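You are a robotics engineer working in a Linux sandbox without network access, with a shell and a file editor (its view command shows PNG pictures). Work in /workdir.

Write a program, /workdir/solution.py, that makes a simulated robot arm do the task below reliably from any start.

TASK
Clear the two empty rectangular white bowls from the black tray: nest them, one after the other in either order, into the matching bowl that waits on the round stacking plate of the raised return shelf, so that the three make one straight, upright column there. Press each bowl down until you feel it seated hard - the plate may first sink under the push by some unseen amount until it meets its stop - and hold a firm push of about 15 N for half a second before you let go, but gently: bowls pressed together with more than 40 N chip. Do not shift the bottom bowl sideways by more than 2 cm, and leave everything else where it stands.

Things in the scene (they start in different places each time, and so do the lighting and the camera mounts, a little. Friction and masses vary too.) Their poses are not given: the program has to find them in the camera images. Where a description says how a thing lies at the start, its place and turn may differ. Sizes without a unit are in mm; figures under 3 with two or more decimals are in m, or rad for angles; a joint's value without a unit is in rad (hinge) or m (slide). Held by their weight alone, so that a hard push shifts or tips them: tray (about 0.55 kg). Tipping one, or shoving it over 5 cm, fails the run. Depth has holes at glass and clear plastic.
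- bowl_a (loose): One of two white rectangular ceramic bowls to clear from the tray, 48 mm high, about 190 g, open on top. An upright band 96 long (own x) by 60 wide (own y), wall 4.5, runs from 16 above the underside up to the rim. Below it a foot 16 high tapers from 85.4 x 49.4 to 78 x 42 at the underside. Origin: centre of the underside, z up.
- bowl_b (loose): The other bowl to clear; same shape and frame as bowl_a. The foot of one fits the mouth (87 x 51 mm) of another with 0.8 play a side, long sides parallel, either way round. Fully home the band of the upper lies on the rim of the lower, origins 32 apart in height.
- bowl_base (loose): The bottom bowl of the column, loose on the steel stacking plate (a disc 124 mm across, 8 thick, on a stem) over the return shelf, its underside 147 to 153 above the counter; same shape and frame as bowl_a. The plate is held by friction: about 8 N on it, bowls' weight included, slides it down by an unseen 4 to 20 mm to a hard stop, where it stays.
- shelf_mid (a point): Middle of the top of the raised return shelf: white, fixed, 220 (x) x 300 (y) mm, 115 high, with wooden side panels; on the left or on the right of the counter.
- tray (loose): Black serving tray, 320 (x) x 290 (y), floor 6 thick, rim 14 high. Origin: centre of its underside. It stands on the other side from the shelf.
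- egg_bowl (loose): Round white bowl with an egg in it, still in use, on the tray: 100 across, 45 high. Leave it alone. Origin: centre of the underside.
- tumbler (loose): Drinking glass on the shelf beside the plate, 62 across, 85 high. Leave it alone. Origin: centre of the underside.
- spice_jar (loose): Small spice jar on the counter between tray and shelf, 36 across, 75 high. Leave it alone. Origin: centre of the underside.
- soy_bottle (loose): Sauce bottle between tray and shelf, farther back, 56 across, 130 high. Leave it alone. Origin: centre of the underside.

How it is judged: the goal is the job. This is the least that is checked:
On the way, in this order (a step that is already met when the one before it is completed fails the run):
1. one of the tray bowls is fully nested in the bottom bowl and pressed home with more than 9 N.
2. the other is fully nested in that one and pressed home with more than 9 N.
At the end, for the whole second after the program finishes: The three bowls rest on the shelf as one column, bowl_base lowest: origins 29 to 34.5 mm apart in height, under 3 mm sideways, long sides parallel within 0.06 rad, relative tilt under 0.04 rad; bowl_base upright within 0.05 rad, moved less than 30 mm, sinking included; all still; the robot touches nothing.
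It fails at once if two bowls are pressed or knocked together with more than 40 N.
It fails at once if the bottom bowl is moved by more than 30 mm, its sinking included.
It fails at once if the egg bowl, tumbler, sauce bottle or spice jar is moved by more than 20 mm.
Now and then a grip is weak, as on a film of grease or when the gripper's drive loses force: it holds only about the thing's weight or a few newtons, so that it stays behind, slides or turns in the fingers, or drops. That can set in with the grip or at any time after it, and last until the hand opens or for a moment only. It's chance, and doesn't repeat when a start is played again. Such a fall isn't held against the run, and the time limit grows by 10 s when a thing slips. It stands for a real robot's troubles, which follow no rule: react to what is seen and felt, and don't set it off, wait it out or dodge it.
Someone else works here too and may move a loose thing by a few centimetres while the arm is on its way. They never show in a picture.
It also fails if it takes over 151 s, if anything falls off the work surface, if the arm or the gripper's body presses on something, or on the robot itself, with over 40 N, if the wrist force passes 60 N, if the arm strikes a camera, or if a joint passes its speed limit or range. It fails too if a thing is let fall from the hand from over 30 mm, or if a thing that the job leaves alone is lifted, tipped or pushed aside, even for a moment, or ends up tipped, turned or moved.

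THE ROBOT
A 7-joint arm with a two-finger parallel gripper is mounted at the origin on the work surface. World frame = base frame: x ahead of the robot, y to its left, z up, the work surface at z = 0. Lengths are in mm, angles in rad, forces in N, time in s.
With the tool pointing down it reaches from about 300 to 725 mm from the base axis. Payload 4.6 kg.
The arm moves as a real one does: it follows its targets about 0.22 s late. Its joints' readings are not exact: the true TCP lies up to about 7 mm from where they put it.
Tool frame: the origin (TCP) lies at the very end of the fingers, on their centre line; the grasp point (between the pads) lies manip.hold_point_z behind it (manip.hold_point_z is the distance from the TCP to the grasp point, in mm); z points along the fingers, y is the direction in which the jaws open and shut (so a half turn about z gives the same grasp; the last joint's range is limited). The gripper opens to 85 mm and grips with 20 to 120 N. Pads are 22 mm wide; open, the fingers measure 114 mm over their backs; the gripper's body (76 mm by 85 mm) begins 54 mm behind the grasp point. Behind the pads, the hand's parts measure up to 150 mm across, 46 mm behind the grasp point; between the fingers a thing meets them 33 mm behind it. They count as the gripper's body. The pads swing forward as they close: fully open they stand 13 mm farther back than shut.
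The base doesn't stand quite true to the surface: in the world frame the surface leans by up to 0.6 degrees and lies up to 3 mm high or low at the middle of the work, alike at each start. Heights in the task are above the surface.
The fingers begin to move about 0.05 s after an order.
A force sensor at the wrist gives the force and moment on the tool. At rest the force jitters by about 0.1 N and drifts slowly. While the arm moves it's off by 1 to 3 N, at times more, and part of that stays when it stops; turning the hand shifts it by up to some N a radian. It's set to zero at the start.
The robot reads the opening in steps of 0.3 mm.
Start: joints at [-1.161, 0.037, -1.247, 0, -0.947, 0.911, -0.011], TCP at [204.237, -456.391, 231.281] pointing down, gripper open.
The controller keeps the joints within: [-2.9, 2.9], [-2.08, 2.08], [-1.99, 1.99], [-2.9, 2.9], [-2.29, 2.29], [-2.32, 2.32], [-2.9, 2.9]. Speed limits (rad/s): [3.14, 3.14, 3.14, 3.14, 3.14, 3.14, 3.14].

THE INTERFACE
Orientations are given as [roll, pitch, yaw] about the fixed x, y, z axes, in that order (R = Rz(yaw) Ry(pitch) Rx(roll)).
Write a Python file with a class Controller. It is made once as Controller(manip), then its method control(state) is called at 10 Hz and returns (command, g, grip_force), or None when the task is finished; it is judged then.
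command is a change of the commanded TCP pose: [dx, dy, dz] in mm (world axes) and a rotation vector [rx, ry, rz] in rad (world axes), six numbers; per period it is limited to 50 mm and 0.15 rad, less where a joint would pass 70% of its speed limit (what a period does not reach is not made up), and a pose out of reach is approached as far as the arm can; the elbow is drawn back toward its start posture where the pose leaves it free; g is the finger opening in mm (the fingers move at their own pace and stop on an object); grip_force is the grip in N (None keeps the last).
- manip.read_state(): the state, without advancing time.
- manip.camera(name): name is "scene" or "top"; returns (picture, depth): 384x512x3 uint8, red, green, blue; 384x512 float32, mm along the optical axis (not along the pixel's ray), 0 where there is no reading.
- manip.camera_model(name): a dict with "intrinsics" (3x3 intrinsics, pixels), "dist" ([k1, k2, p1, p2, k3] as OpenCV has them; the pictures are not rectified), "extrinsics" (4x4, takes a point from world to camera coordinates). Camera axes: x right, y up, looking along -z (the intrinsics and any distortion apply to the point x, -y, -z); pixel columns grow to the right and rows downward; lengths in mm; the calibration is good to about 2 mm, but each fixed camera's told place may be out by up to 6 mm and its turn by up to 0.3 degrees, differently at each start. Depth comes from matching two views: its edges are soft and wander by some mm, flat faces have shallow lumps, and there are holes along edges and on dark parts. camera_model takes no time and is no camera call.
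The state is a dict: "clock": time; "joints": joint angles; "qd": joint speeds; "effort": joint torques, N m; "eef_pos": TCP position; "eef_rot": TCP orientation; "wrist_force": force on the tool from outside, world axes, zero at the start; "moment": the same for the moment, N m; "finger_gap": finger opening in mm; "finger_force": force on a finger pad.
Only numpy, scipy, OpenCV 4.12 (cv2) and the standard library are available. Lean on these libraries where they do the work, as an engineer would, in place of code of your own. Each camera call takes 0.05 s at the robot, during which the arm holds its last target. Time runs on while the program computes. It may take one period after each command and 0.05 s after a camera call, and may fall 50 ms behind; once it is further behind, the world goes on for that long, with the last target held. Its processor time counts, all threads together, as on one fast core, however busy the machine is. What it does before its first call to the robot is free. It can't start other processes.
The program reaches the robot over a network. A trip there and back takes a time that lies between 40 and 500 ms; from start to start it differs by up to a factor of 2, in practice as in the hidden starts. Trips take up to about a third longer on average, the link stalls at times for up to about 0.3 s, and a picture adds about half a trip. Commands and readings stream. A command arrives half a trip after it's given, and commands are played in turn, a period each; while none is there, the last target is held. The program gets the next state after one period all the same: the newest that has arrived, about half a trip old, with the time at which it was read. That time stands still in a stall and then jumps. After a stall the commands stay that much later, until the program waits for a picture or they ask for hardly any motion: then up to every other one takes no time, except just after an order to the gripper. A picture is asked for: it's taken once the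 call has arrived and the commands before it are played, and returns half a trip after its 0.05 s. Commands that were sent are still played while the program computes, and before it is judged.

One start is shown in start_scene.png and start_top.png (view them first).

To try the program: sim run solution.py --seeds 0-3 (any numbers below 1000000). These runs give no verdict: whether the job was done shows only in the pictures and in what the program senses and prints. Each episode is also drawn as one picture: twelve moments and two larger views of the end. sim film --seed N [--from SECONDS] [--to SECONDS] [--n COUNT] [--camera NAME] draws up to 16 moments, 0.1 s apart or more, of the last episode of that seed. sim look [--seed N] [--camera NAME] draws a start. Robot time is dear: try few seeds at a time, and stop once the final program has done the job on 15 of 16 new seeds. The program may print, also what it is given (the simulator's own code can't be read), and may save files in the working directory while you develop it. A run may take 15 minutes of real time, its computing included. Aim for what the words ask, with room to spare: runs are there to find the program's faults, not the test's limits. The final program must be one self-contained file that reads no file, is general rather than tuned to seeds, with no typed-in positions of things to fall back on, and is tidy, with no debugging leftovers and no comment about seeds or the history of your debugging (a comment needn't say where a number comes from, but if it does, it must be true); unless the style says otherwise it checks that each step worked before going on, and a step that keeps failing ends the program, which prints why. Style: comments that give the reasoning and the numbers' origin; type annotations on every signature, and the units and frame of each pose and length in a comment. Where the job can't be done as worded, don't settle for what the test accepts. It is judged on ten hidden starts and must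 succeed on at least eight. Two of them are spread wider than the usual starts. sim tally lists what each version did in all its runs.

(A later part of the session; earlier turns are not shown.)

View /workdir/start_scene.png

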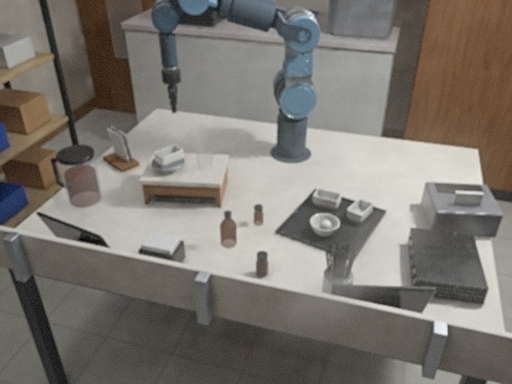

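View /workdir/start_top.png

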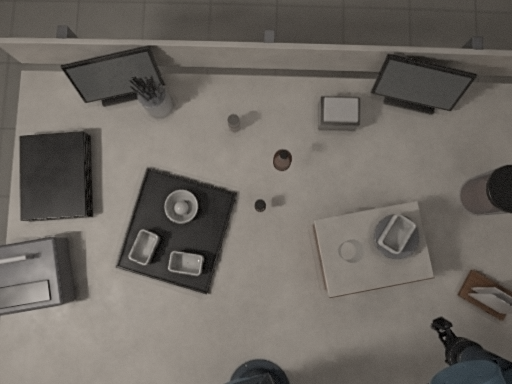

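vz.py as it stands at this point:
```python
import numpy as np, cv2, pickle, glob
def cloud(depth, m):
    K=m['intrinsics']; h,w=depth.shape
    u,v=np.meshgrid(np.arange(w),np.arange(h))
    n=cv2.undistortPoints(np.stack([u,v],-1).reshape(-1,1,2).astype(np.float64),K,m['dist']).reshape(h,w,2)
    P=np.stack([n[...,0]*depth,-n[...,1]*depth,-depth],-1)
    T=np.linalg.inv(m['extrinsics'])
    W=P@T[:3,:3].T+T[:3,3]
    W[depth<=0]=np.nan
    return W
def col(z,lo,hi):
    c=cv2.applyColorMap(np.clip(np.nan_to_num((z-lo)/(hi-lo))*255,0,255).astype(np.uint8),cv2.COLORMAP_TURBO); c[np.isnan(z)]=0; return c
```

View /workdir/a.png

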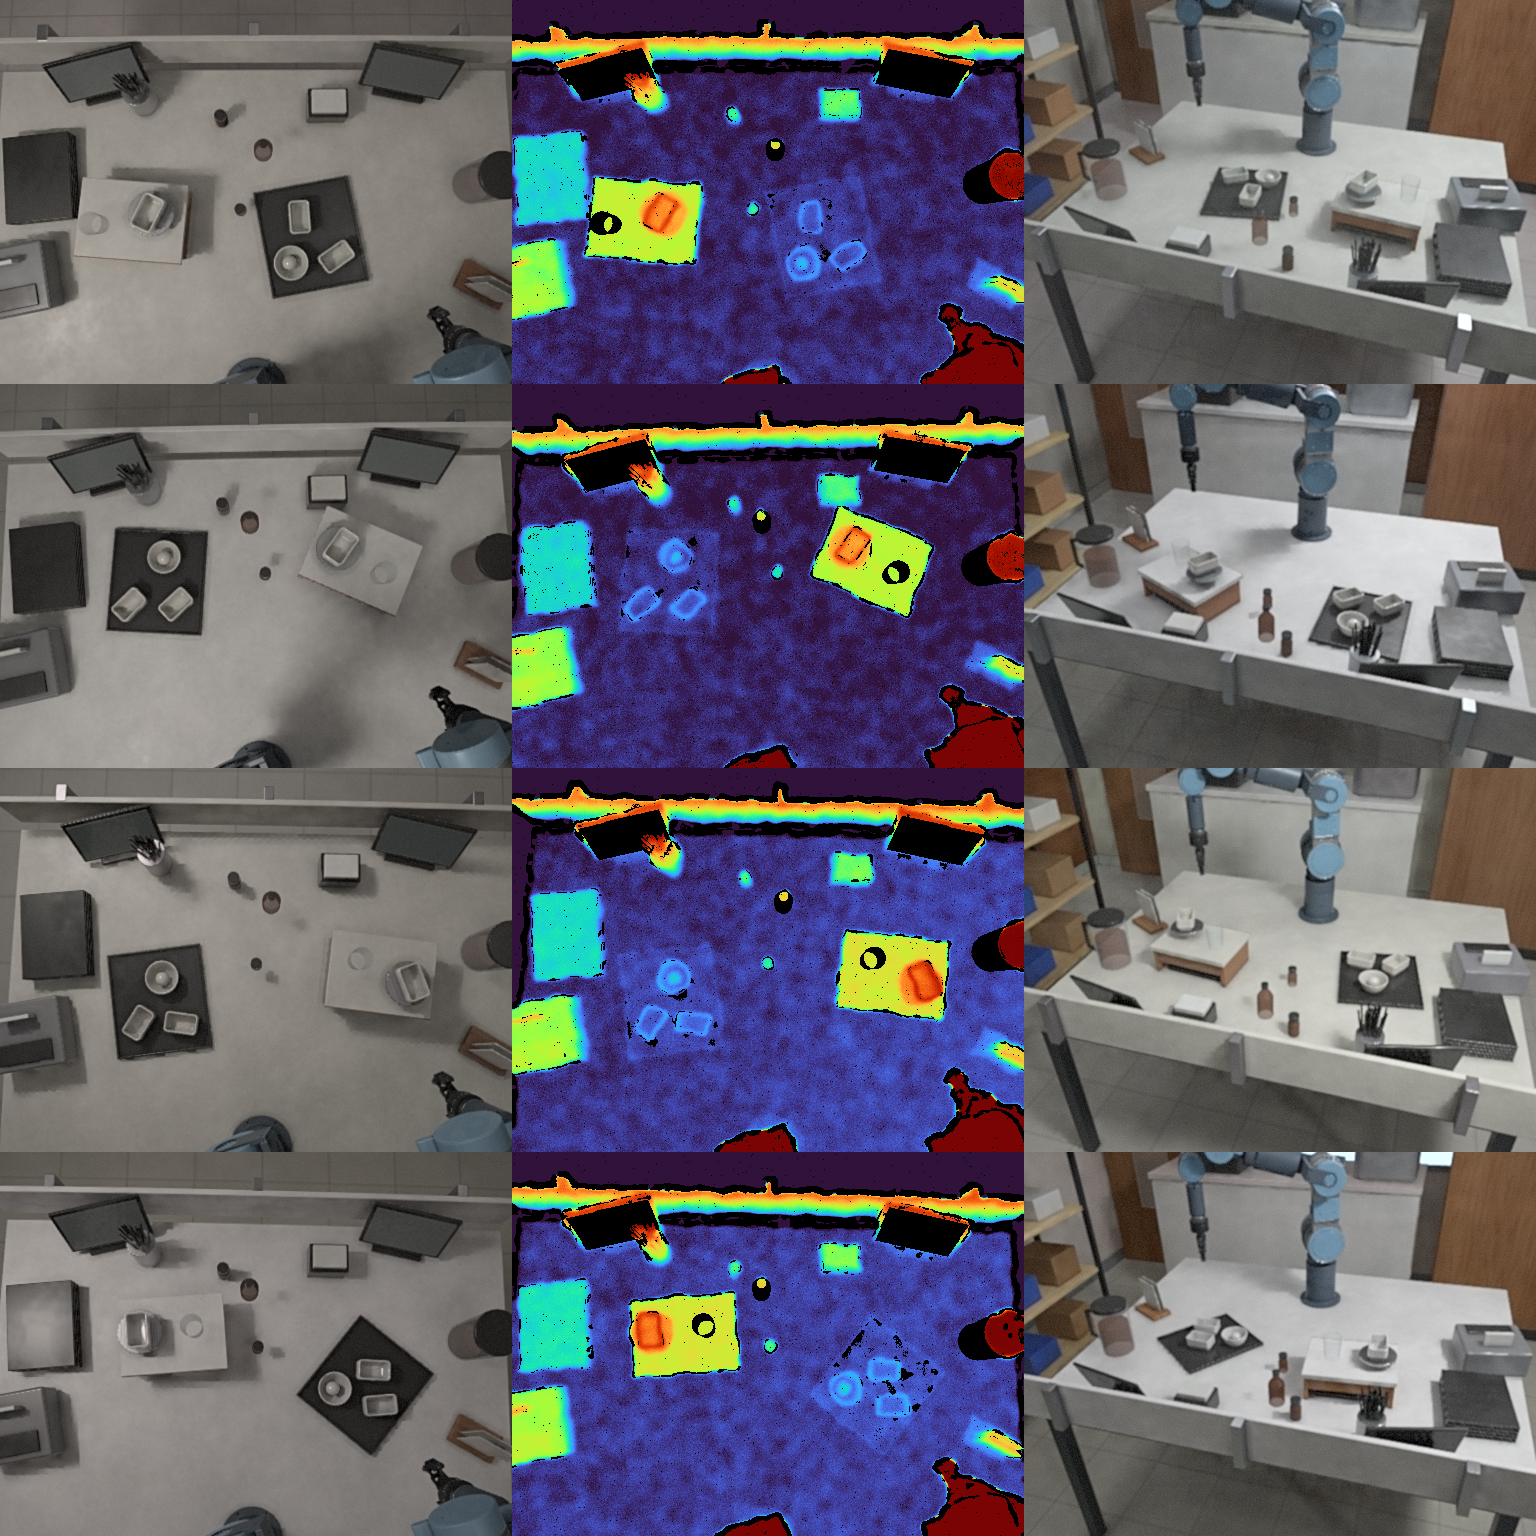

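```bash
cd /workdir; cat > v2.py <<'E'
from vz import *
rows=[]
C=[((150,210),(315,240)),((340,162),(160,200)),((410,212),(160,235)),((140,180),(360,235))]
for f,cs in zip(sorted(glob.glob('data/g_*')),C):
    d=pickle.load(open(f,'rb'))
    im=d['top'][0][0]; av=np.mean([x[0] for x in d['top']],0)
    print('noise',np.std(d['top'][0][0].astype(float)-d['top'][1][0])/1.41, np.nanmedian(np.abs(d['top'][0][1]-d['top'][1][1])))
    W=cloud(d['top'][0][1],d['top_m'])
    r=[]
    for (u,v),h,lo,hi in zip(cs,(32,55),(110,0),(210,60)):
        s=np.s_[v-h:v+h,u-h:u+h]
        for I in (np.clip(im[...,::-1]*1.4,0,255).astype(np.uint8),col(W[...,2],lo,hi)):
            r.append(cv2.resize(I[s],(400,400),interpolation=cv2.INTER_NEAREST))
    rows.append(np.hstack(r))
cv2.imwrite('a.png',np.vstack(rows))
E
python3 v2.py
```

View /workdir/a.png

```text
noise 1.6531992854684137 3.2576904
noise 1.6918971238812721 3.4083252
noise 1.6852892014433494 3.395935
noise 1.7030955099794267 3.3807373
```

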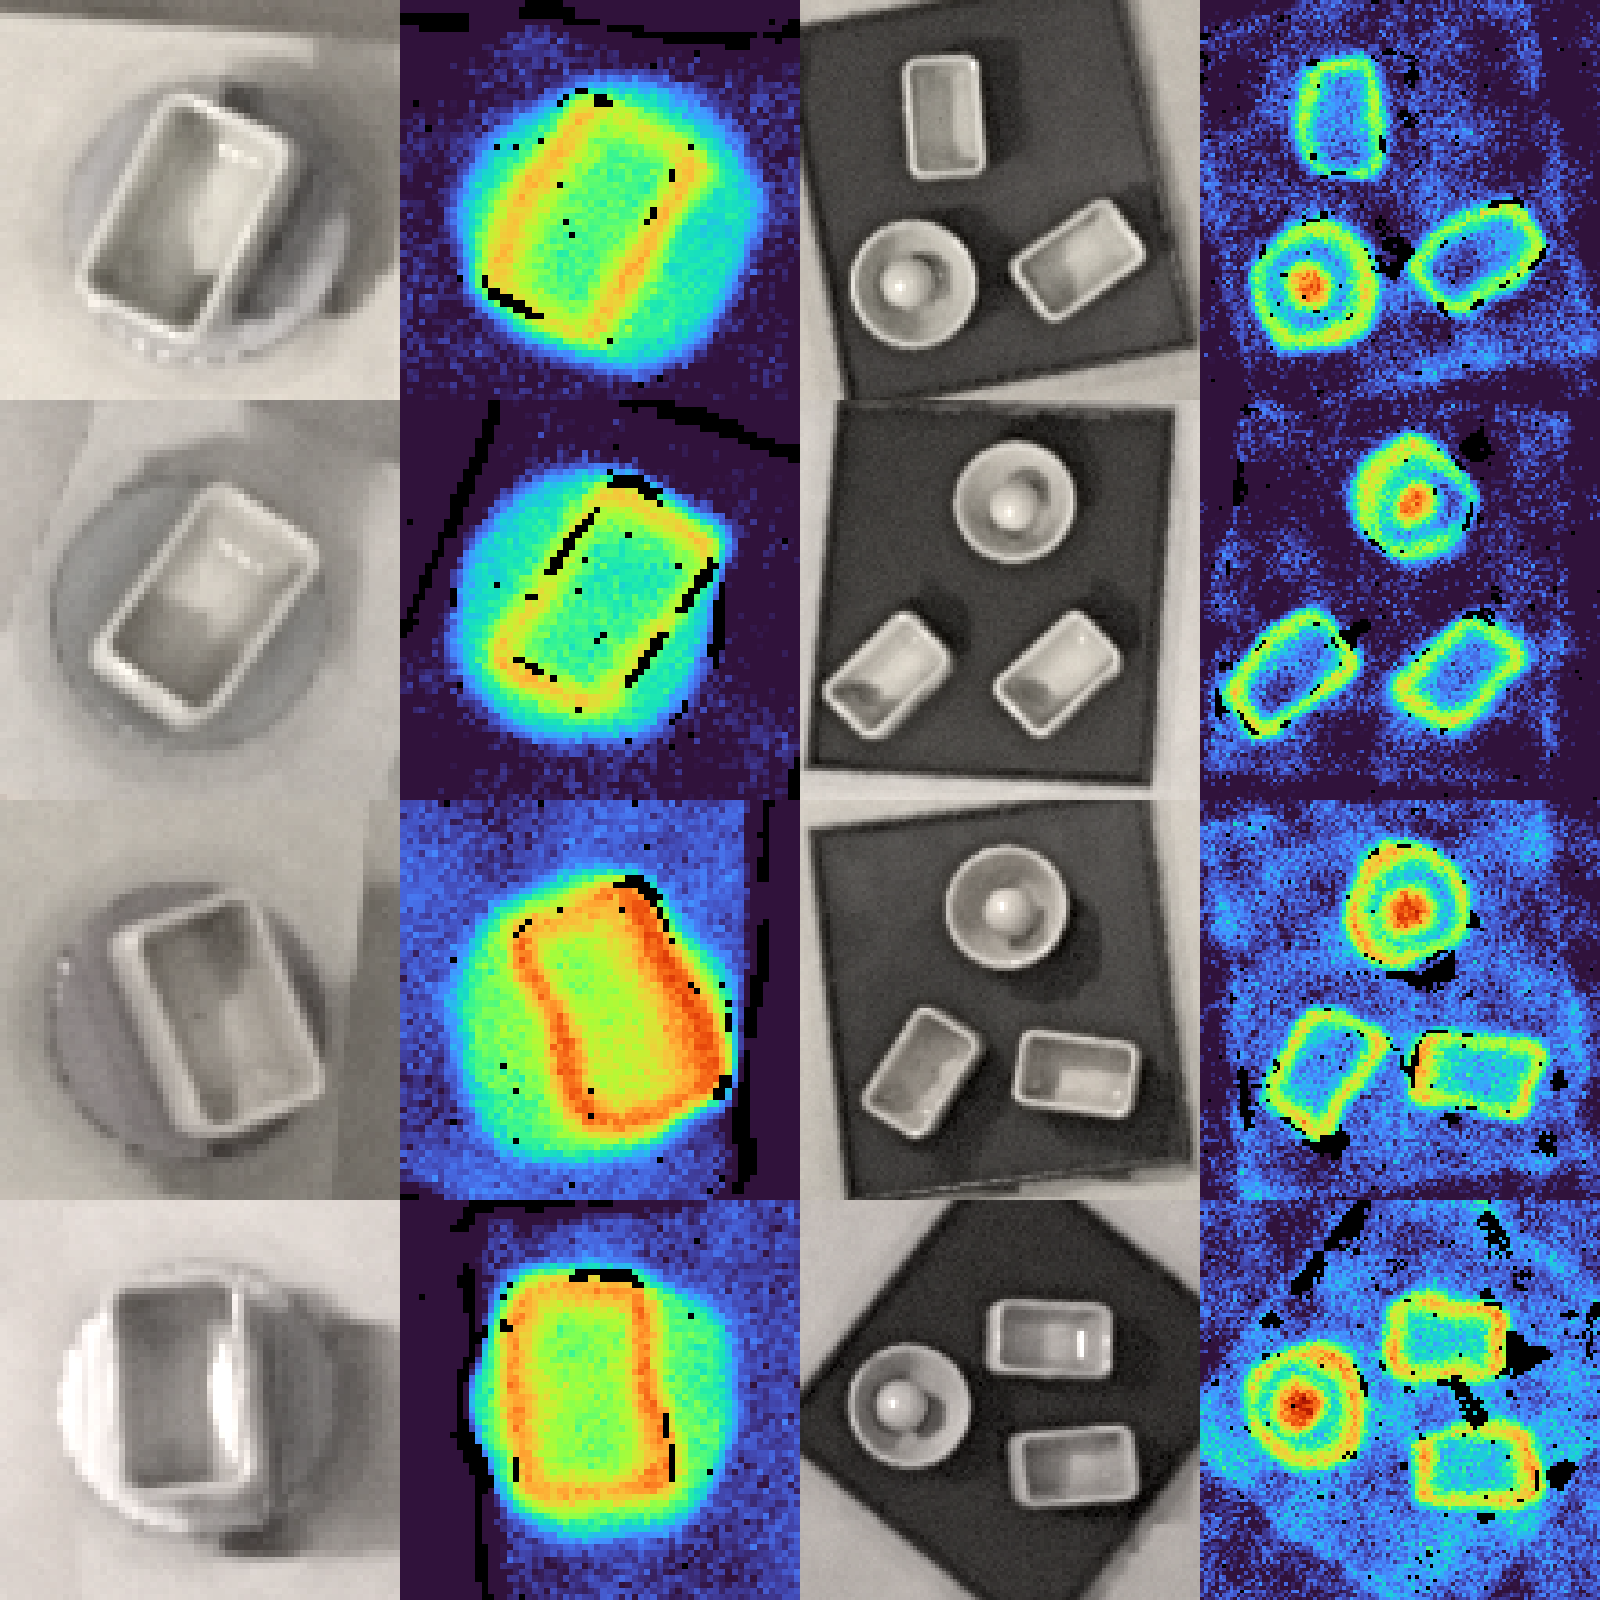

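```bash
cd /workdir; cat > per.py <<'E'
import numpy as np, cv2, time
from scipy import ndimage, optimize, special
from scipy.spatial.transform import Rotation as Rot
L,Wd,H,WALL,FOOT=96.,60.,48.,4.5,16.
CELL=3.0; X0,X1,Y0,Y1=150.,800.,-650.,650.
class Cam:
    def __init__(s,m):
        s.K=m['intrinsics']; s.dist=m['dist']; s.E=m['extrinsics']; T=np.linalg.inv(s.E); s.c=T[:3,3]
        u,v=np.meshgrid(np.arange(512.),np.arange(384.))
        n=cv2.undistortPoints(np.stack([u,v],-1).reshape(-1,1,2),s.K,s.dist).reshape(384,512,2)
        s.rays=np.stack([n[...,0],-n[...,1],-np.ones_like(u)],-1)@T[:3,:3].T
    def proj(s,P):
        P=np.asarray(P,float); q=(P.reshape(-1,3)@s.E[:3,:3].T+s.E[:3,3])*[1,-1,-1]
        n=q[:,:2]/q[:,2:]; r2=(n*n).sum(1,keepdims=True)
        n=n*(1+s.dist[0]*r2+s.dist[1]*r2**2)
        return (n*s.K[0,0]+s.K[:2,2]).reshape(P.shape[:-1]+(2,))
    def cloud(s,d):
        return s.c+s.rays*np.where(d>0,d,np.nan)[...,None]
def plane(W):
    P=W[::3,::3].reshape(-1,3); P=P[(P[:,0]>X0)&(P[:,0]<X1)&(abs(P[:,1])<Y1)&(abs(P[:,2])<25)]
    A=np.c_[P[:,:2],np.ones(len(P))]; c=np.array([0,0,np.median(P[:,2])])
    for t in (15,8,6,6):
        k=abs(A@c-P[:,2])<t; c=np.linalg.lstsq(A[k],P[k,2],rcond=None)[0]
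    return c
def hmap(W,c):
    P=W.reshape(-1,3); P=P[np.isfinite(P[:,2])]; h=P[:,2]-P[:,:2]@c[:2]-c[2]
    sh=(int((X1-X0)/CELL),int((Y1-Y0)/CELL))
    i=np.rint((P[:,:2]-[X0,Y0])/CELL).astype(int); k=(i>=0).all(1)&(i<sh).all(1)&(h<330)
    M=np.full(sh,-99,np.float32); np.maximum.at(M,(i[k,0],i[k,1]),h[k].astype(np.float32))
    bad=M<-50
    d,ix=ndimage.distance_transform_edt(bad,return_indices=True)
    return M[ix[0],ix[1]],d<2.5
def sdf(p,l=L,w=Wd,r=7.):
    q=np.abs(p[...,:2])-[l/2-r,w/2-r]
    return np.linalg.norm(np.maximum(q,0),axis=-1)+np.minimum(q.max(-1),0)-r
def rot2(a): return np.array([[np.cos(a),-np.sin(a)],[np.sin(a),np.cos(a)]])
def cands(M,n=8):
    g=np.stack(np.meshgrid(*[np.arange(-23,24)*CELL]*2,indexing='ij'),-1)
    S=[];angs=np.arange(18)*np.pi/18
    for a in angs:
        d=sdf(g@rot2(a))
        ring=abs(d+3)<3.5; inn=d<-16; out=(d>7)&(d<13)
        f=lambda k: cv2.filter2D(M,-1,(k/k.sum()).astype(np.float32))
        r=f(ring); S.append(r-np.maximum(f(inn),f(out)))
    S=np.array(S); B=S.max(0); A=S.argmax(0)
    pk=np.argwhere((B==ndimage.maximum_filter(B,15))&(B>5))
    pk=sorted(pk,key=lambda p:-B[tuple(p)])[:n]
    o=[]
    for i,j in pk:
        a=angs[A[i,j]]; d=sdf(g@rot2(a)); ring=abs(d+3)<3.5
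        Mp=np.pad(M,23,mode='edge')[i:i+47,j:j+47]
        o.append((X0+i*CELL,Y0+j*CELL,a,B[i,j],np.median(Mp[ring]),np.median(Mp[d<-16]),np.percentile(Mp[ring],10)))
    return o
def ridge(cam,gray,x,y,z,a,span=9,aspan=.2):
    t=np.linspace(-1,1,9)
    pts=np.r_[np.c_[t*38,0*t+27.75],np.c_[t*38,0*t-27.75],np.c_[0*t+45.75,t*20][::2],np.c_[0*t-45.75,t*20][::2]]
    nr=np.r_[[[0,1]]*9,[[0,-1]]*9,[[1,0]]*5,[[-1,0]]*5]
    best=(-1e9,)
    sh=np.stack(np.meshgrid(*[np.arange(-span,span+.1,1.)]*2),-1).reshape(-1,1,2)
    lg=np.log(gray+5).astype(np.float32)
    for b in a+np.arange(-aspan,aspan+.01,.025):
        v=[]
        for o in (-4.5,0,4.5):
            p=(pts+o*nr)@rot2(b).T+[x,y]+sh
            uv=cam.proj(np.concatenate([p,np.full(p.shape[:2]+(1,),z)],-1)).astype(np.float32)
            v.append(cv2.remap(lg,uv,None,cv2.INTER_LINEAR))
        s=(np.tanh((v[1]-v[0])/.12)+np.tanh((v[1]-v[2])/.12)).mean(1)/2
        k=s.argmax()
        if s[k]>best[0]: best=(s[k],x+sh[k,0,0],y+sh[k,0,1],b)
    return best
def edge(d,s1,k=0.5,s2=2.0):
    return (1+k)*special.ndtr(-d/s1)-k*special.ndtr(-d/(s1*s2))
NK=16
def fit(cam,gray,pos,R,free=(0,1,5),mask=None,sig=2.0,k=.5,r=7.,full=False,s2=2.0):
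    # pos: centre of rim
    uv=cam.proj(pos).astype(int); sl=np.s_[max(uv[1]-34,0):uv[1]+35,max(uv[0]-34,0):uv[0]+35]
    rays=cam.rays[sl].reshape(-1,3); I=gray[sl].ravel()
    scale=np.linalg.norm(cam.c-pos)/cam.K[0,0]/2.8
    def geo(p,R,rays):
        o=(cam.c-p)@R; d=rays@R
        at=lambda z:o[:2]+d[:,:2]*((z-o[2])/d[:,2:])
        p0=at(0); d0=sdf(p0,r=r)
        ds=np.minimum(np.minimum(d0,sdf(at(-16),r=r)),sdf(at(-32),r=r))
        return p0,d0,ds
    p0,d0,ds=geo(pos,R,rays)
    sel=(d0>-WALL-5.5)&(ds<5.5)
    if mask is not None: sel&=mask[sl].ravel()
    rays=rays[sel];I=I[sel];p0=p0[sel]
    ph=(np.arctan2(p0[:,1]/Wd,p0[:,0]/L)/(2*np.pi)*NK)%NK
    hat=np.maximum(0,1-abs((ph[:,None]-np.arange(NK)+NK/2)%NK-NK/2))
    D=np.eye(NK)-np.roll(np.eye(NK),1,1)
    from scipy.linalg import block_diag
    reg=block_diag(.1*D,3*D,.3*D,.1*D); RR=reg.T@reg+1e-6*np.eye(4*NK)
    def pose(v):
        q=np.zeros(6); q[list(free)]=v
        return pos+q[:3],Rot.from_rotvec(q[3:]/50).as_matrix()@R
    w=np.ones(len(I))
    def res(v):
        _,d0,ds=geo(*pose(v),rays)
        a,b,c=[edge(d,sig*scale,k,s2) for d in (d0+WALL,d0,ds)]
        A=np.hstack([hat*m[:,None] for m in (a,b-a,c-b,1-c)])*w[:,None]
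        co=np.linalg.solve(A.T@A+RR,A.T@(I*w))
        return np.r_[A@co-I*w,reg@co]
    v=np.zeros(len(free))
    for it in range(2):
        o=optimize.least_squares(res,v,method='lm',diff_step=None,xtol=1e-3,ftol=1e-4); v=o.x
        e=o.fun[:len(I)]/w; s=1.5*np.median(abs(e)); w=1/np.sqrt(1+(e/(2*s))**2)
    p,Rn=pose(v)
    cov=np.linalg.pinv(o.jac.T@o.jac)*s*s
    return p,Rn,s,np.sqrt(np.diag(cov))
def outline(l=L,w=Wd,r=7.):
    o=[]
    for k,(sx,sy) in enumerate([(1,1),(-1,1),(-1,-1),(1,-1)]):
        for a in np.linspace(0,np.pi/2,4)+k*np.pi/2: o.append([sx*(l/2-r)+r*np.cos(a),sy*(w/2-r)+r*np.sin(a),0])
    return np.array(o)
def crop(cam,im,pos,poses=(),h=34,z=6,gain=1.3):
    u,v=cam.proj(pos).astype(int)
    c=cv2.getRectSubPix(np.clip(im[...,::-1]*gain,0,255).astype(np.uint8),(2*h+1,2*h+1),(float(u),float(v)))
    c=cv2.resize(c,None,fx=z,fy=z,interpolation=cv2.INTER_CUBIC)
    for p,R,colr in poses:
        for o in (outline(),outline(L-9,Wd-9,3)):
            q=(cam.proj(o@R.T+p)-[u-h,v-h]+.5)*z-.5
            cv2.polylines(c,[np.rint(q*16).astype(np.int32)],True,colr,1,cv2.LINE_AA,4)
    return c
def Rz(a): return Rot.from_euler('z',a).as_matrix()
def yaw(R): return np.arctan2(R[1,0],R[0,0])
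E
cat > v3.py <<'E'
from per import *
import glob,pickle
np.set_printoptions(precision=2,suppress=True,linewidth=160)
rows=[]
for f in sorted(glob.glob('data/g_*')):
    d=pickle.load(open(f,'rb')); cam=Cam(d['top_m']); im,dp=d['top'][0]; gray=im.mean(2)
    t=time.time();W=cam.cloud(dp); c=plane(W); M,ok=hmap(W,c); cs=cands(M); print('plane',c*[1000,1000,1],c@[450,0,1],time.time()-t)
    sc=Cam(d['scene_m']); c2=plane(sc.cloud(d['scene'][0][1])); print('scene plane',c2*[1000,1000,1],c2@[450,0,1])
    r=[]
    for x,y,a,s,hr,hi,h10 in cs:
        z=c@[x,y,1]+(198 if hr>150 else 54 if hr<70 else hr+14)
        t=time.time();b=ridge(cam,gray,x,y,z,a); print(np.array([x,y,a,s,hr,hi,h10]),np.array(b),time.time()-t)
        if b[0]>.45 and len(r)<3:
            p=np.array([b[1],b[2],z]); t=time.time()
            for kw in [dict(),dict(sig=1.6),dict(sig=2.4),dict(k=0),dict(k=1),dict(r=4),dict(r=10),dict(free=(0,1,2,5))][::-1]:
                q,R,s,sd=fit(cam,gray,p,Rz(b[3]),**kw); print('      ',kw,q,round(yaw(R),3),round(s,2),sd)
            r.append(crop(cam,im,p,[(q,R,(0,0,255))]))
    rows.append(np.hstack(r+[0*r[0]]*(3-len(r))))
cv2.imwrite('a.png',np.vstack(rows))
E
OMP_NUM_THREADS=1 python3 v3.py
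```

View /workdir/a.png

```text
plane [-2.37 -1.22 -2.51] -3.571713601951598 0.857466459274292
scene plane [-3.3   1.05 14.31] 12.824307035950293
[ 231.   -395.      1.92   54.79    0.16   -3.5    -4.82] [   0.06  227.   -398.      1.82] 0.16152191162109375
[ 258.   -470.      1.92   51.61    1.53    0.35   -3.04] [   0.1   262.   -474.      1.94] 0.1746821403503418
[ 177.   -524.      0.52   41.19    8.75   10.03   -1.03] [   0.24  172.   -516.      0.65] 0.16100764274597168
[ 237.   -566.      2.44   33.8     8.53   21.61    0.1 ] [   0.22  232.   -564.      2.27] 0.16357779502868652
[ 252.   -515.      0.87   32.26    2.3     3.48   -2.99] [   0.13  246.   -522.      1.  ] 0.16596078872680664
[ 177.   -437.      0.52   29.32    0.4    -0.06   -4.9 ] [   0.09  179.   -428.      0.32] 0.1623220443725586
[ 393.   -236.      2.09   19.22   30.38   10.35   23.48] [   0.94  390.   -233.      2.17] 0.1591808795928955
       {'free': (0, 1, 2, 5)} [ 390.43 -234.55   54.03] 2.168 5.74 [0.08 0.3  1.64 0.08]
       {'r': 10} [ 390.27 -235.15   50.85] 2.17 5.25 [0.05 0.06 0.08]
       {'r': 4} [ 390.3  -235.08   50.85] 2.167 5.78 [0.05 0.07 0.07]
       {'k': 1} [ 390.29 -235.2    50.85] 2.168 5.4 [0.05 0.06 0.07]
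       {'k': 0} [ 390.35 -235.     50.85] 2.169 6.35 [0.06 0.08 0.09]
       {'sig': 2.4} [ 390.35 -235.04   50.85] 2.168 5.89 [0.06 0.08 0.09]
       {'sig': 1.6} [ 390.27 -235.19   50.85] 2.168 6.13 [0.05 0.06 0.07]
       {} [ 390.31 -235.12   50.85] 2.169 5.71 [0.05 0.07 0.08]
[513.   283.     2.62  18.73 175.96 156.36 167.72] [  0.85 511.   282.     2.69] 0.27777099609375
       {'free': (0, 1, 2, 5)} [512.41 283.89 182.51] 2.7 4.76 [0.1  0.27 1.16 0.08]
       {'r': 10} [511.61 281.15 193.93] 2.698 4.33 [0.05 0.04 0.08]
       {'r': 4} [511.59 281.17 193.93] 2.696 4.9 [0.05 0.05 0.08]
       {'k': 1} [511.59 281.15 193.93] 2.697 4.69 [0.05 0.04 0.08]
       {'k': 0} [511.6  281.19 193.93] 2.698 5.09 [0.06 0.06 0.09]
       {'sig': 2.4} [511.62 281.13 193.93] 2.698 5.39 [0.07 0.07 0.1 ]
       {'sig': 1.6} [511.59 281.19 193.93] 2.697 4.61 [0.04 0.04 0.07]
       {} [511.59 281.17 193.93] 2.698 4.82 [0.05 0.05 0.08]
plane [-2.9   3.38 -3.77] -5.075449641408909 0.8716776371002197
scene plane [ 1.1   2.61 -6.8 ] -6.307868661286835
[ 177.   -536.      0.87   61.33  190.38   17.76   -0.44] [   0.31  186.   -532.      1.  ] 0.18226885795593262
[ 174.   -512.      2.62   54.93    5.83    6.06   -5.16] [   0.26  177.   -514.      2.72] 0.1626746654510498
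[ 216.   -560.      1.22   50.04    9.01   34.4    -0.07] [   0.25  223.   -569.      1.35] 0.18713045120239258
[ 264.   -461.      2.27   45.78    2.89   -0.35   -1.03] [   0.07  256.   -468.      2.07] 0.15154242515563965
[ 219.   -386.      2.27   39.7     2.91    3.53   -1.88] [   0.04  215.   -392.      2.24] 0.16789722442626953
[ 255.   -521.      0.35   39.37    4.93    4.71   -0.65] [   0.22  251.   -527.      0.32] 0.1494741439819336
[ 198.   -470.      1.4    36.63    4.59    4.68   -1.16] [   0.15  199.   -474.      1.6 ] 0.15087890625
[ 246.   -389.      0.7    36.24    0.95    2.7    -5.37] [   0.05  239.   -392.      0.55] 0.16393542289733887
Traceback (most recent call last):
  File "/workdir/v3.py", line 18, in <module>
    rows.append(np.hstack(r+[0*r[0]]*(3-len(r))))
                               ~^^^
IndexError: list index out of range
```

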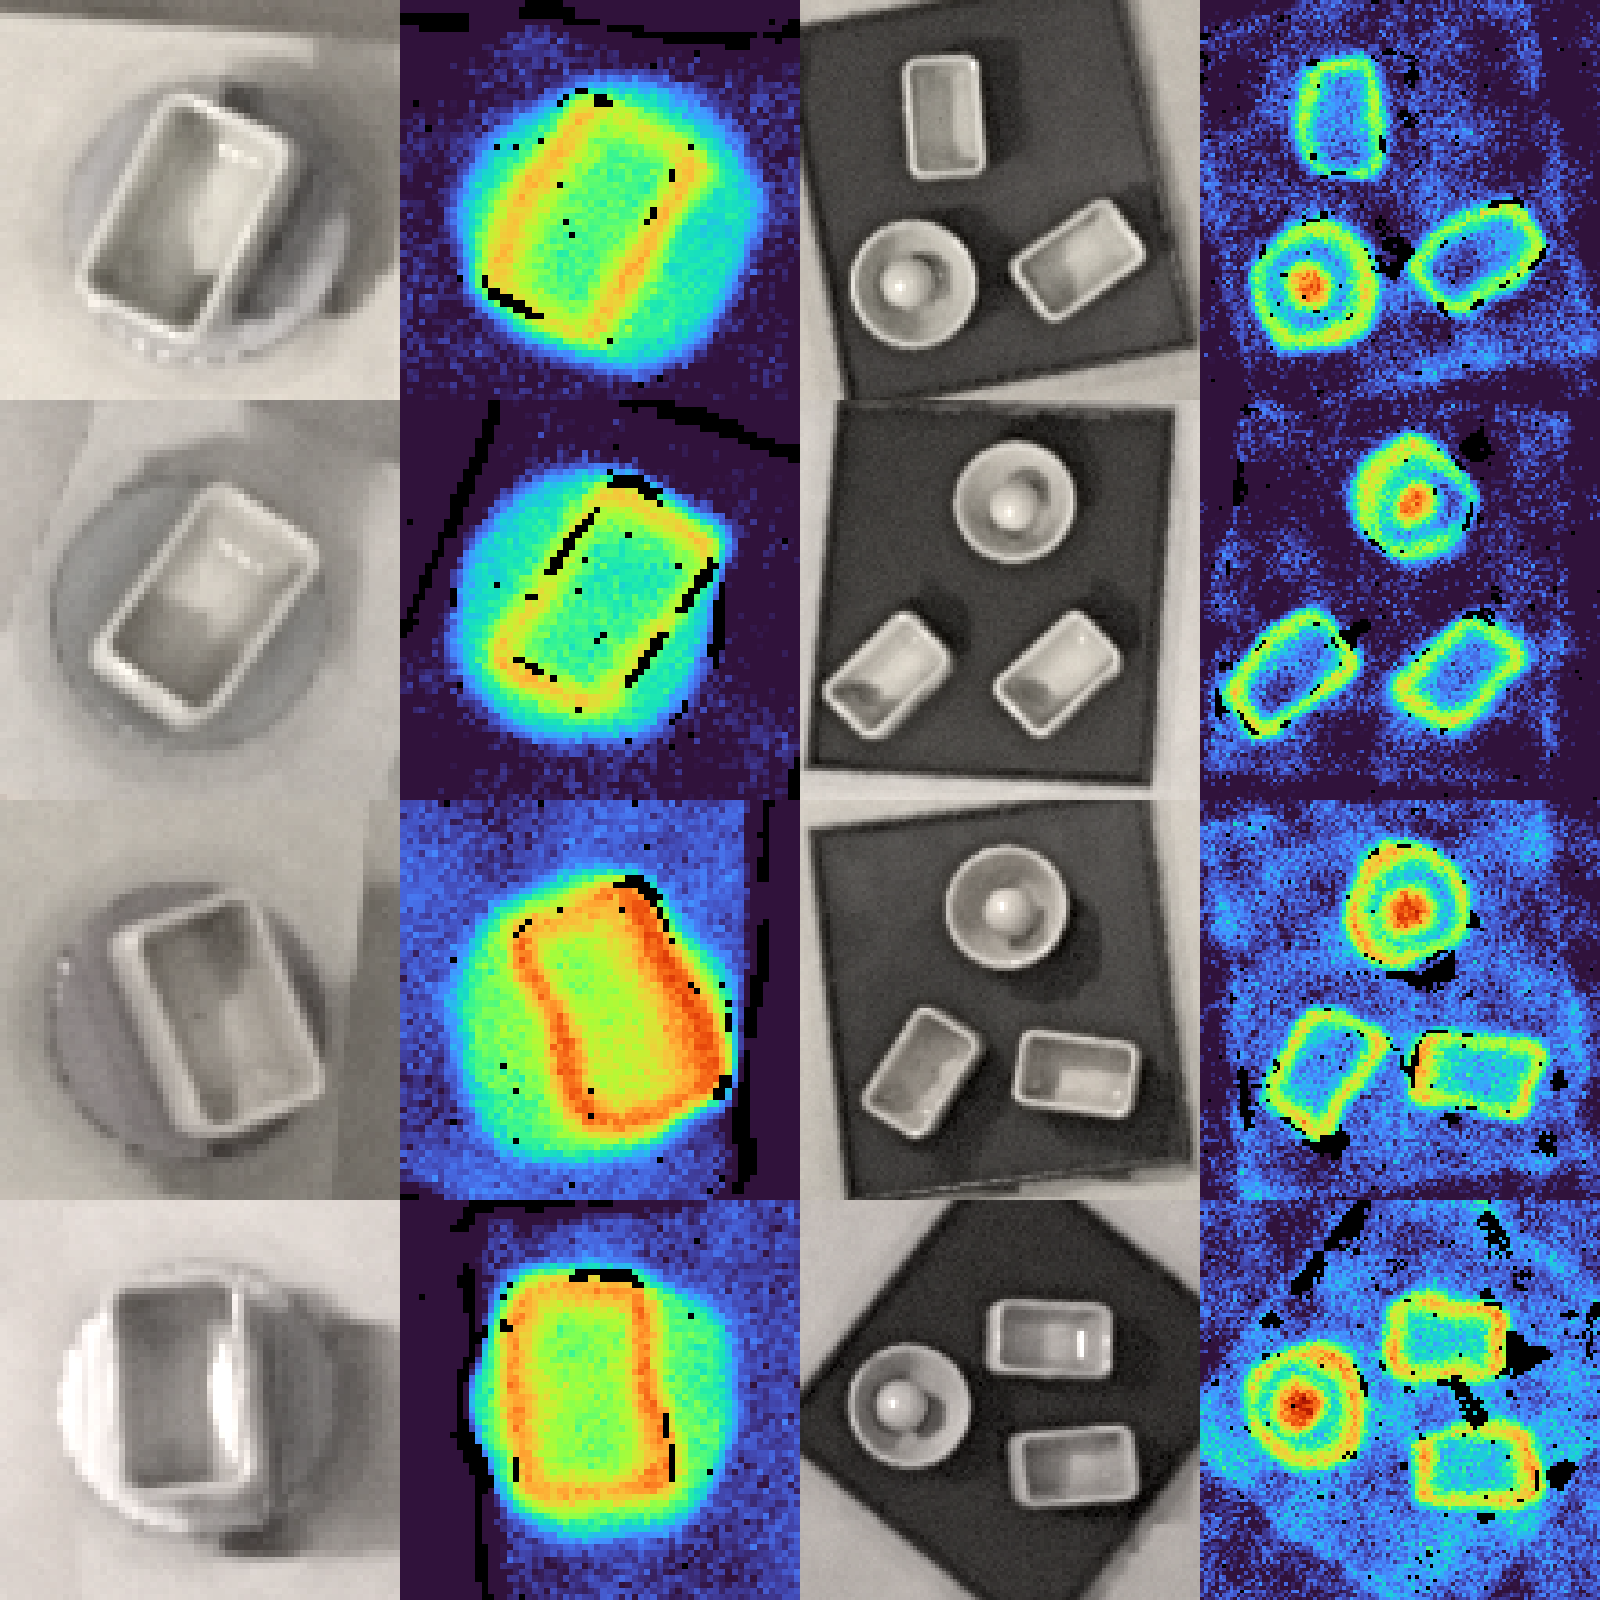

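```bash
cd /workdir; python3 - <<'E'
s=open('per.py').read()
a=s.index("        ring=abs(d+3)<3.5; inn"); b=s.index("    S=np.array(S)")
s=s[:a]+'''        p=g@rot2(a); ring=abs(d+3)<3.5; inn=d<-16; out=(d>8)&(d<14)
        f=lambda k: cv2.filter2D(M,-1,(k/k.sum()).astype(np.float32))
        fl=f(inn); sides=[(p[...,0]>0)&(abs(p[...,1])<26),(p[...,0]<0)&(abs(p[...,1])<26),(p[...,1]>0)&(abs(p[...,0])<40),(p[...,1]<0)&(abs(p[...,0])<40)]
        v=np.array([f(ring&k)-np.maximum(fl,f(out&k)) for k in sides])
        S.append((v.min(0)+np.minimum(v.mean(0),v.min(0)+10))/2)
'''+s[b:]
s=s.replace("&(B>5)","&(B>2)").replace("r=7.","r=10.")
open('per.py','w').write(s)
E
sed -i 's/for kw in .*/for kw in [dict(),dict(r=8),dict(r=12),dict(sig=1.8,k=.8),dict(sig=2.2,k=1.2,s2=1.5),dict(free=(0,1,2,5))][::-1]:/' v3.py
OMP_NUM_THREADS=1 python3 v3.py
```

View /workdir/a.png

```text
plane [-2.37 -1.22 -2.51] -3.571713601951598 1.6551949977874756
scene plane [-3.3   1.05 14.31] 12.824307035950293
[ 234.   -473.      0.52   29.51    1.54    0.45   -3.69] [   0.17  230.   -480.      0.45] 0.12592267990112305
[ 393.   -239.      2.09   17.88   30.47   10.36   22.75] [   0.94  390.   -233.      2.17] 0.1288928985595703
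       {'free': (0, 1, 2, 5)} [ 390.65 -233.34   60.99] 2.169 5.13 [0.06 0.25 1.36 0.07]
       {'sig': 2.2, 'k': 1.2, 's2': 1.5} [ 390.27 -235.16   50.86] 2.17 5.2 [0.05 0.06 0.08]
       {'sig': 1.8, 'k': 0.8} [ 390.25 -235.2    50.86] 2.17 5.73 [0.05 0.06 0.08]
       {'r': 12} [ 390.31 -235.18   50.86] 2.175 5.47 [0.05 0.06 0.09]
       {'r': 8} [ 390.3  -235.11   50.86] 2.169 5.63 [0.05 0.06 0.08]
       {} [ 390.27 -235.15   50.86] 2.17 5.25 [0.05 0.06 0.08]
[513.   286.     2.62  17.69 175.25 155.98 168.73] [  0.85 511.   282.     2.69] 0.13065052032470703
       {'free': (0, 1, 2, 5)} [512.29 283.43 184.35] 2.7 4.65 [0.1  0.26 1.09 0.08]
       {'sig': 2.2, 'k': 1.2, 's2': 1.5} [511.6  281.14 193.93] 2.697 4.32 [0.04 0.04 0.08]
       {'sig': 1.8, 'k': 0.8} [511.59 281.15 193.93] 2.697 4.36 [0.04 0.04 0.07]
       {'r': 12} [511.59 281.13 193.93] 2.698 4.26 [0.04 0.04 0.08]
       {'r': 8} [511.6  281.17 193.93] 2.698 4.62 [0.05 0.05 0.08]
       {} [511.61 281.15 193.93] 2.698 4.33 [0.05 0.04 0.08]
[ 507.   -131.      0.     11.1    27.66   14.3    17.95] [   0.93  506.   -128.      0.05] 0.13746356964111328
       {'free': (0, 1, 2, 5)} [ 505.64 -129.08   57.36] 0.056 4.56 [0.1  0.13 1.2  0.07]
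       {'sig': 2.2, 'k': 1.2, 's2': 1.5} [ 506.17 -129.85   50.45] 0.058 4.49 [0.05 0.04 0.07]
       {'sig': 1.8, 'k': 0.8} [ 506.23 -129.8    50.45] 0.057 4.55 [0.04 0.04 0.06]
       {'r': 12} [ 506.26 -129.81   50.45] 0.061 4.51 [0.04 0.04 0.07]
       {'r': 8} [ 506.11 -129.81   50.45] 0.056 5.49 [0.06 0.05 0.08]
       {} [ 506.16 -129.82   50.45] 0.058 4.59 [0.05 0.04 0.07]
[ 168.   -539.      1.05    9.89    8.75   14.19    0.73] [   0.23  168.   -547.      1.15] 0.12018108367919922
[ 159.   -461.      0.87    9.23    0.87    0.85   -4.76] [   0.07  153.   -456.      1.07] 0.12266111373901367
[ 159.   -602.      0.35    8.63   28.22    8.22    3.92] [   0.17  154.   -599.      0.5 ] 0.1174156665802002
[ 234.   -398.      1.57    6.79    0.63   -3.32   -4.24] [   0.05  230.   -397.      1.67] 0.11760115623474121
plane [-2.9   3.38 -3.77] -5.075449641408909 1.594534158706665
scene plane [ 1.1   2.61 -6.8 ] -6.307868661286835
[ 216.   -473.      2.09   29.03    4.33    3.62   -0.64] [   0.18  220.   -482.      1.89] 0.11780548095703125
[ 156.   -545.      0.87   22.99  228.09   17.84   -3.89] [   0.21  149.   -536.      0.97] 0.12343168258666992
[498.   256.     2.27  17.27  34.18  16.12  24.65] [  0.88 497.   253.     2.29] 0.12986373901367188
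       {'free': (0, 1, 2, 5)} [496.75 250.85  61.69] 2.311 5.43 [0.1  0.31 1.48 0.08]
       {'sig': 2.2, 'k': 1.2, 's2': 1.5} [497.5  253.38  49.65] 2.31 5.95 [0.05 0.06 0.09]
       {'sig': 1.8, 'k': 0.8} [497.54 253.46  49.65] 2.31 6.48 [0.05 0.06 0.09]
       {'r': 12} [497.47 253.48  49.65] 2.311 6.21 [0.06 0.06 0.1 ]
       {'r': 8} [497.47 253.37  49.65] 2.309 5.89 [0.05 0.06 0.08]
       {} [497.5  253.37  49.65] 2.31 6.02 [0.05 0.06 0.09]
[ 642.   -224.      2.44   16.53  173.25  154.54  164.5 ] [   0.93  634.   -219.      2.49] 0.12295055389404297
       {'free': (0, 1, 2, 5)} [ 639.18 -223.64  176.02] 2.499 4.4 [0.22 0.23 1.28 0.08]
       {'sig': 2.2, 'k': 1.2, 's2': 1.5} [ 636.66 -221.06  191.61] 2.5 4.83 [0.06 0.06 0.09]
       {'sig': 1.8, 'k': 0.8} [ 636.55 -220.99  191.61] 2.5 4.51 [0.05 0.05 0.08]
       {'r': 12} [ 636.51 -220.99  191.61] 2.5 4.67 [0.06 0.06 0.1 ]
       {'r': 8} [ 636.71 -221.12  191.61] 2.5 5.08 [0.07 0.06 0.1 ]
       {} [ 636.64 -221.05  191.61] 2.5 4.84 [0.06 0.06 0.09]
[501.   400.     2.27  15.65  33.27  12.12  25.49] [  0.81 498.   392.     2.34] 0.12094378471374512
       {'free': (0, 1, 2, 5)} [498.29 390.54  58.77] 2.343 5.04 [0.09 0.43 1.4  0.08]
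       {'sig': 2.2, 'k': 1.2, 's2': 1.5} [498.75 393.21  50.13] 2.343 5.25 [0.05 0.06 0.08]
       {'sig': 1.8, 'k': 0.8} [498.74 393.23  50.13] 2.344 5.99 [0.05 0.05 0.08]
       {'r': 12} [498.67 393.26  50.13] 2.346 5.61 [0.06 0.06 0.1 ]
       {'r': 8} [498.76 393.15  50.13] 2.341 5.53 [0.06 0.06 0.08]
       {} [498.75 393.22  50.13] 2.343 5.19 [0.05 0.06 0.08]
[ 156.   -422.      0.7    10.97    0.98    2.36   -1.97] [   0.05  153.   -420.      0.65] 0.11910700798034668
[ 267.   -455.      2.62    8.69    3.12   -0.11   -1.73] [   0.05  260.   -464.      2.82] 0.12207770347595215
[765.    70.     0.52   7.85   3.7    0.12  -2.44] [  0.13 769.    77.     0.32] 0.12441754341125488
plane [-2.61 -5.55  3.95] 2.770999388098371 1.8040482997894287
scene plane [-0.99 -4.68 -5.57] -6.010855962157191
[ 228.   -488.      1.92   37.12    2.84   -2.91   -3.2 ] [   0.17  220.   -496.      1.87] 0.13601207733154297
[ 153.   -563.      2.44   20.82   20.6     6.72   -1.08] [   0.19  145.   -569.      2.32] 0.13524436950683594
[ 498.   -401.      0.35   19.01  179.75  158.45  171.97] [   0.85  496.   -398.      0.37] 0.13550710678100586
       {'free': (0, 1, 2, 5)} [ 496.49 -406.51  184.19] 0.378 4.77 [0.08 0.44 1.33 0.1 ]
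       {'sig': 2.2, 'k': 1.2, 's2': 1.5} [ 495.67 -400.33  202.87] 0.381 5.55 [0.07 0.07 0.12]
       {'sig': 1.8, 'k': 0.8} [ 495.65 -400.32  202.87] 0.38 5.89 [0.07 0.06 0.11]
       {'r': 12} [ 495.57 -400.31  202.87] 0.38 5.05 [0.06 0.06 0.12]
       {'r': 8} [ 495.73 -400.26  202.87] 0.381 5.73 [0.07 0.07 0.12]
       {} [ 495.66 -400.29  202.87] 0.381 5.55 [0.07 0.07 0.12]
[366.   376.     2.62  16.86  30.3   12.07  24.4 ] [  0.87 364.   368.     2.62] 0.13872361183166504
       {'free': (0, 1, 2, 5)} [363.84 367.5   56.03] 2.614 4.3 [0.07 0.32 1.11 0.07]
       {'sig': 2.2, 'k': 1.2, 's2': 1.5} [363.77 367.83  54.9 ] 2.614 4.18 [0.04 0.04 0.07]
       {'sig': 1.8, 'k': 0.8} [363.75 367.91  54.9 ] 2.614 4.84 [0.04 0.04 0.07]
       {'r': 12} [363.74 367.86  54.9 ] 2.616 4.21 [0.04 0.04 0.07]
       {'r': 8} [363.81 367.81  54.9 ] 2.613 4.96 [0.05 0.05 0.07]
       {} [363.77 367.83  54.9 ] 2.614 4.34 [0.04 0.04 0.07]
[ 156.   -446.      0.87   13.76   -2.07   -3.07   -6.08] [   0.06  147.   -440.      0.87] 0.13916373252868652
[366.   247.     1.4   12.33  29.51  16.06  22.9 ] [  0.92 367.   241.     1.45] 0.13816142082214355
       {'free': (0, 1, 2, 5)} [366.29 240.47  59.48] 1.454 4.8 [0.08 0.28 1.37 0.07]
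       {'sig': 2.2, 'k': 1.2, 's2': 1.5} [366.07 241.23  55.62] 1.453 5.16 [0.04 0.05 0.07]
       {'sig': 1.8, 'k': 0.8} [366.04 241.32  55.62] 1.452 4.95 [0.04 0.04 0.06]
       {'r': 12} [366.1  241.31  55.62] 1.454 4.85 [0.04 0.05 0.07]
       {'r': 8} [366.06 241.23  55.62] 1.455 5.26 [0.04 0.06 0.07]
       {} [366.08 241.24  55.62] 1.453 5.1 [0.04 0.05 0.07]
[ 183.   -515.      1.22    9.22    4.22    1.52   -4.09] [   0.24  176.   -518.      1.37] 0.14552688598632812
[795.   -17.     0.52   7.43   0.12   1.31  -4.52] [  0.07 800.   -19.     0.37] 0.15333342552185059
plane [ 0.96 -3.31  2.96] 3.394669486562295 1.8647477626800537
scene plane [-0.66  0.44 -6.35] -6.650627224929551
[ 231.   -482.      0.7    41.11    1.98   -1.14   -4.29] [   0.14  236.   -484.      0.5 ] 0.14192891120910645
[600.   325.     0.17  20.09 176.84 155.57 170.8 ] [  0.48 599.   321.     0.1 ] 0.15031123161315918
       {'free': (0, 1, 2, 5)} [601.27 324.38 181.22] 0.109 6.12 [0.27 0.45 1.9  0.13]
       {'sig': 2.2, 'k': 1.2, 's2': 1.5} [598.71 319.69 200.46] 0.112 6.37 [0.07 0.08 0.13]
       {'sig': 1.8, 'k': 0.8} [598.76 319.71 200.46] 0.114 6.78 [0.07 0.08 0.13]
       {'r': 12} [598.66 319.71 200.46] 0.111 6.08 [0.07 0.08 0.14]
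       {'r': 8} [598.75 319.74 200.46] 0.111 6.32 [0.07 0.08 0.12]
       {} [598.71 319.72 200.46] 0.111 6.2 [0.07 0.08 0.13]
[ 510.   -359.      1.57   15.72   30.38   14.16   24.61] [   0.87  511.   -354.      1.55] 0.15067386627197266
       {'free': (0, 1, 2, 5)} [ 511.07 -357.08   57.47] 1.534 5.5 [0.12 0.38 1.39 0.09]
       {'sig': 2.2, 'k': 1.2, 's2': 1.5} [ 510.98 -356.78   58.64] 1.535 5.53 [0.05 0.06 0.09]
       {'sig': 1.8, 'k': 0.8} [ 511.05 -356.78   58.64] 1.535 6.57 [0.05 0.06 0.09]
       {'r': 12} [ 510.99 -356.67   58.64] 1.533 5.26 [0.05 0.06 0.09]
       {'r': 8} [ 510.96 -356.87   58.64] 1.536 5.97 [0.06 0.07 0.09]
       {} [ 510.98 -356.77   58.64] 1.534 5.54 [0.05 0.06 0.09]
[ 405.   -383.      1.57   14.72   29.66   12.5    22.8 ] [   0.86  407.   -374.      1.67] 0.14281368255615234
       {'free': (0, 1, 2, 5)} [ 406.84 -374.52   60.84] 1.663 5.14 [0.04 0.35 1.21 0.07]
       {'sig': 2.2, 'k': 1.2, 's2': 1.5} [ 406.81 -375.17   58.62] 1.664 5.24 [0.04 0.06 0.07]
       {'sig': 1.8, 'k': 0.8} [ 406.79 -375.26   58.62] 1.665 5.21 [0.04 0.05 0.06]
       {'r': 12} [ 406.82 -375.21   58.62] 1.665 4.91 [0.04 0.06 0.07]
       {'r': 8} [ 406.83 -375.09   58.62] 1.663 5.69 [0.05 0.06 0.07]
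       {} [ 406.82 -375.16   58.62] 1.664 5.22 [0.04 0.06 0.07]
[ 162.   -425.      0.87   12.8    -0.82   -0.25   -5.46] [   0.05  166.   -416.      0.8 ] 0.1561572551727295
[ 162.   -452.      2.44   11.85   -1.09   -2.11   -6.41] [   0.06  154.   -444.      2.64] 0.14130043983459473
[ 459.   -368.      1.75    9.1    24.68    7.55    7.12] [   0.42  461.   -374.      1.65] 0.14482903480529785
[ 183.   -512.      2.44    8.05    3.2     1.1    -4.09] [   0.26  186.   -521.      2.62] 0.1495816707611084
```

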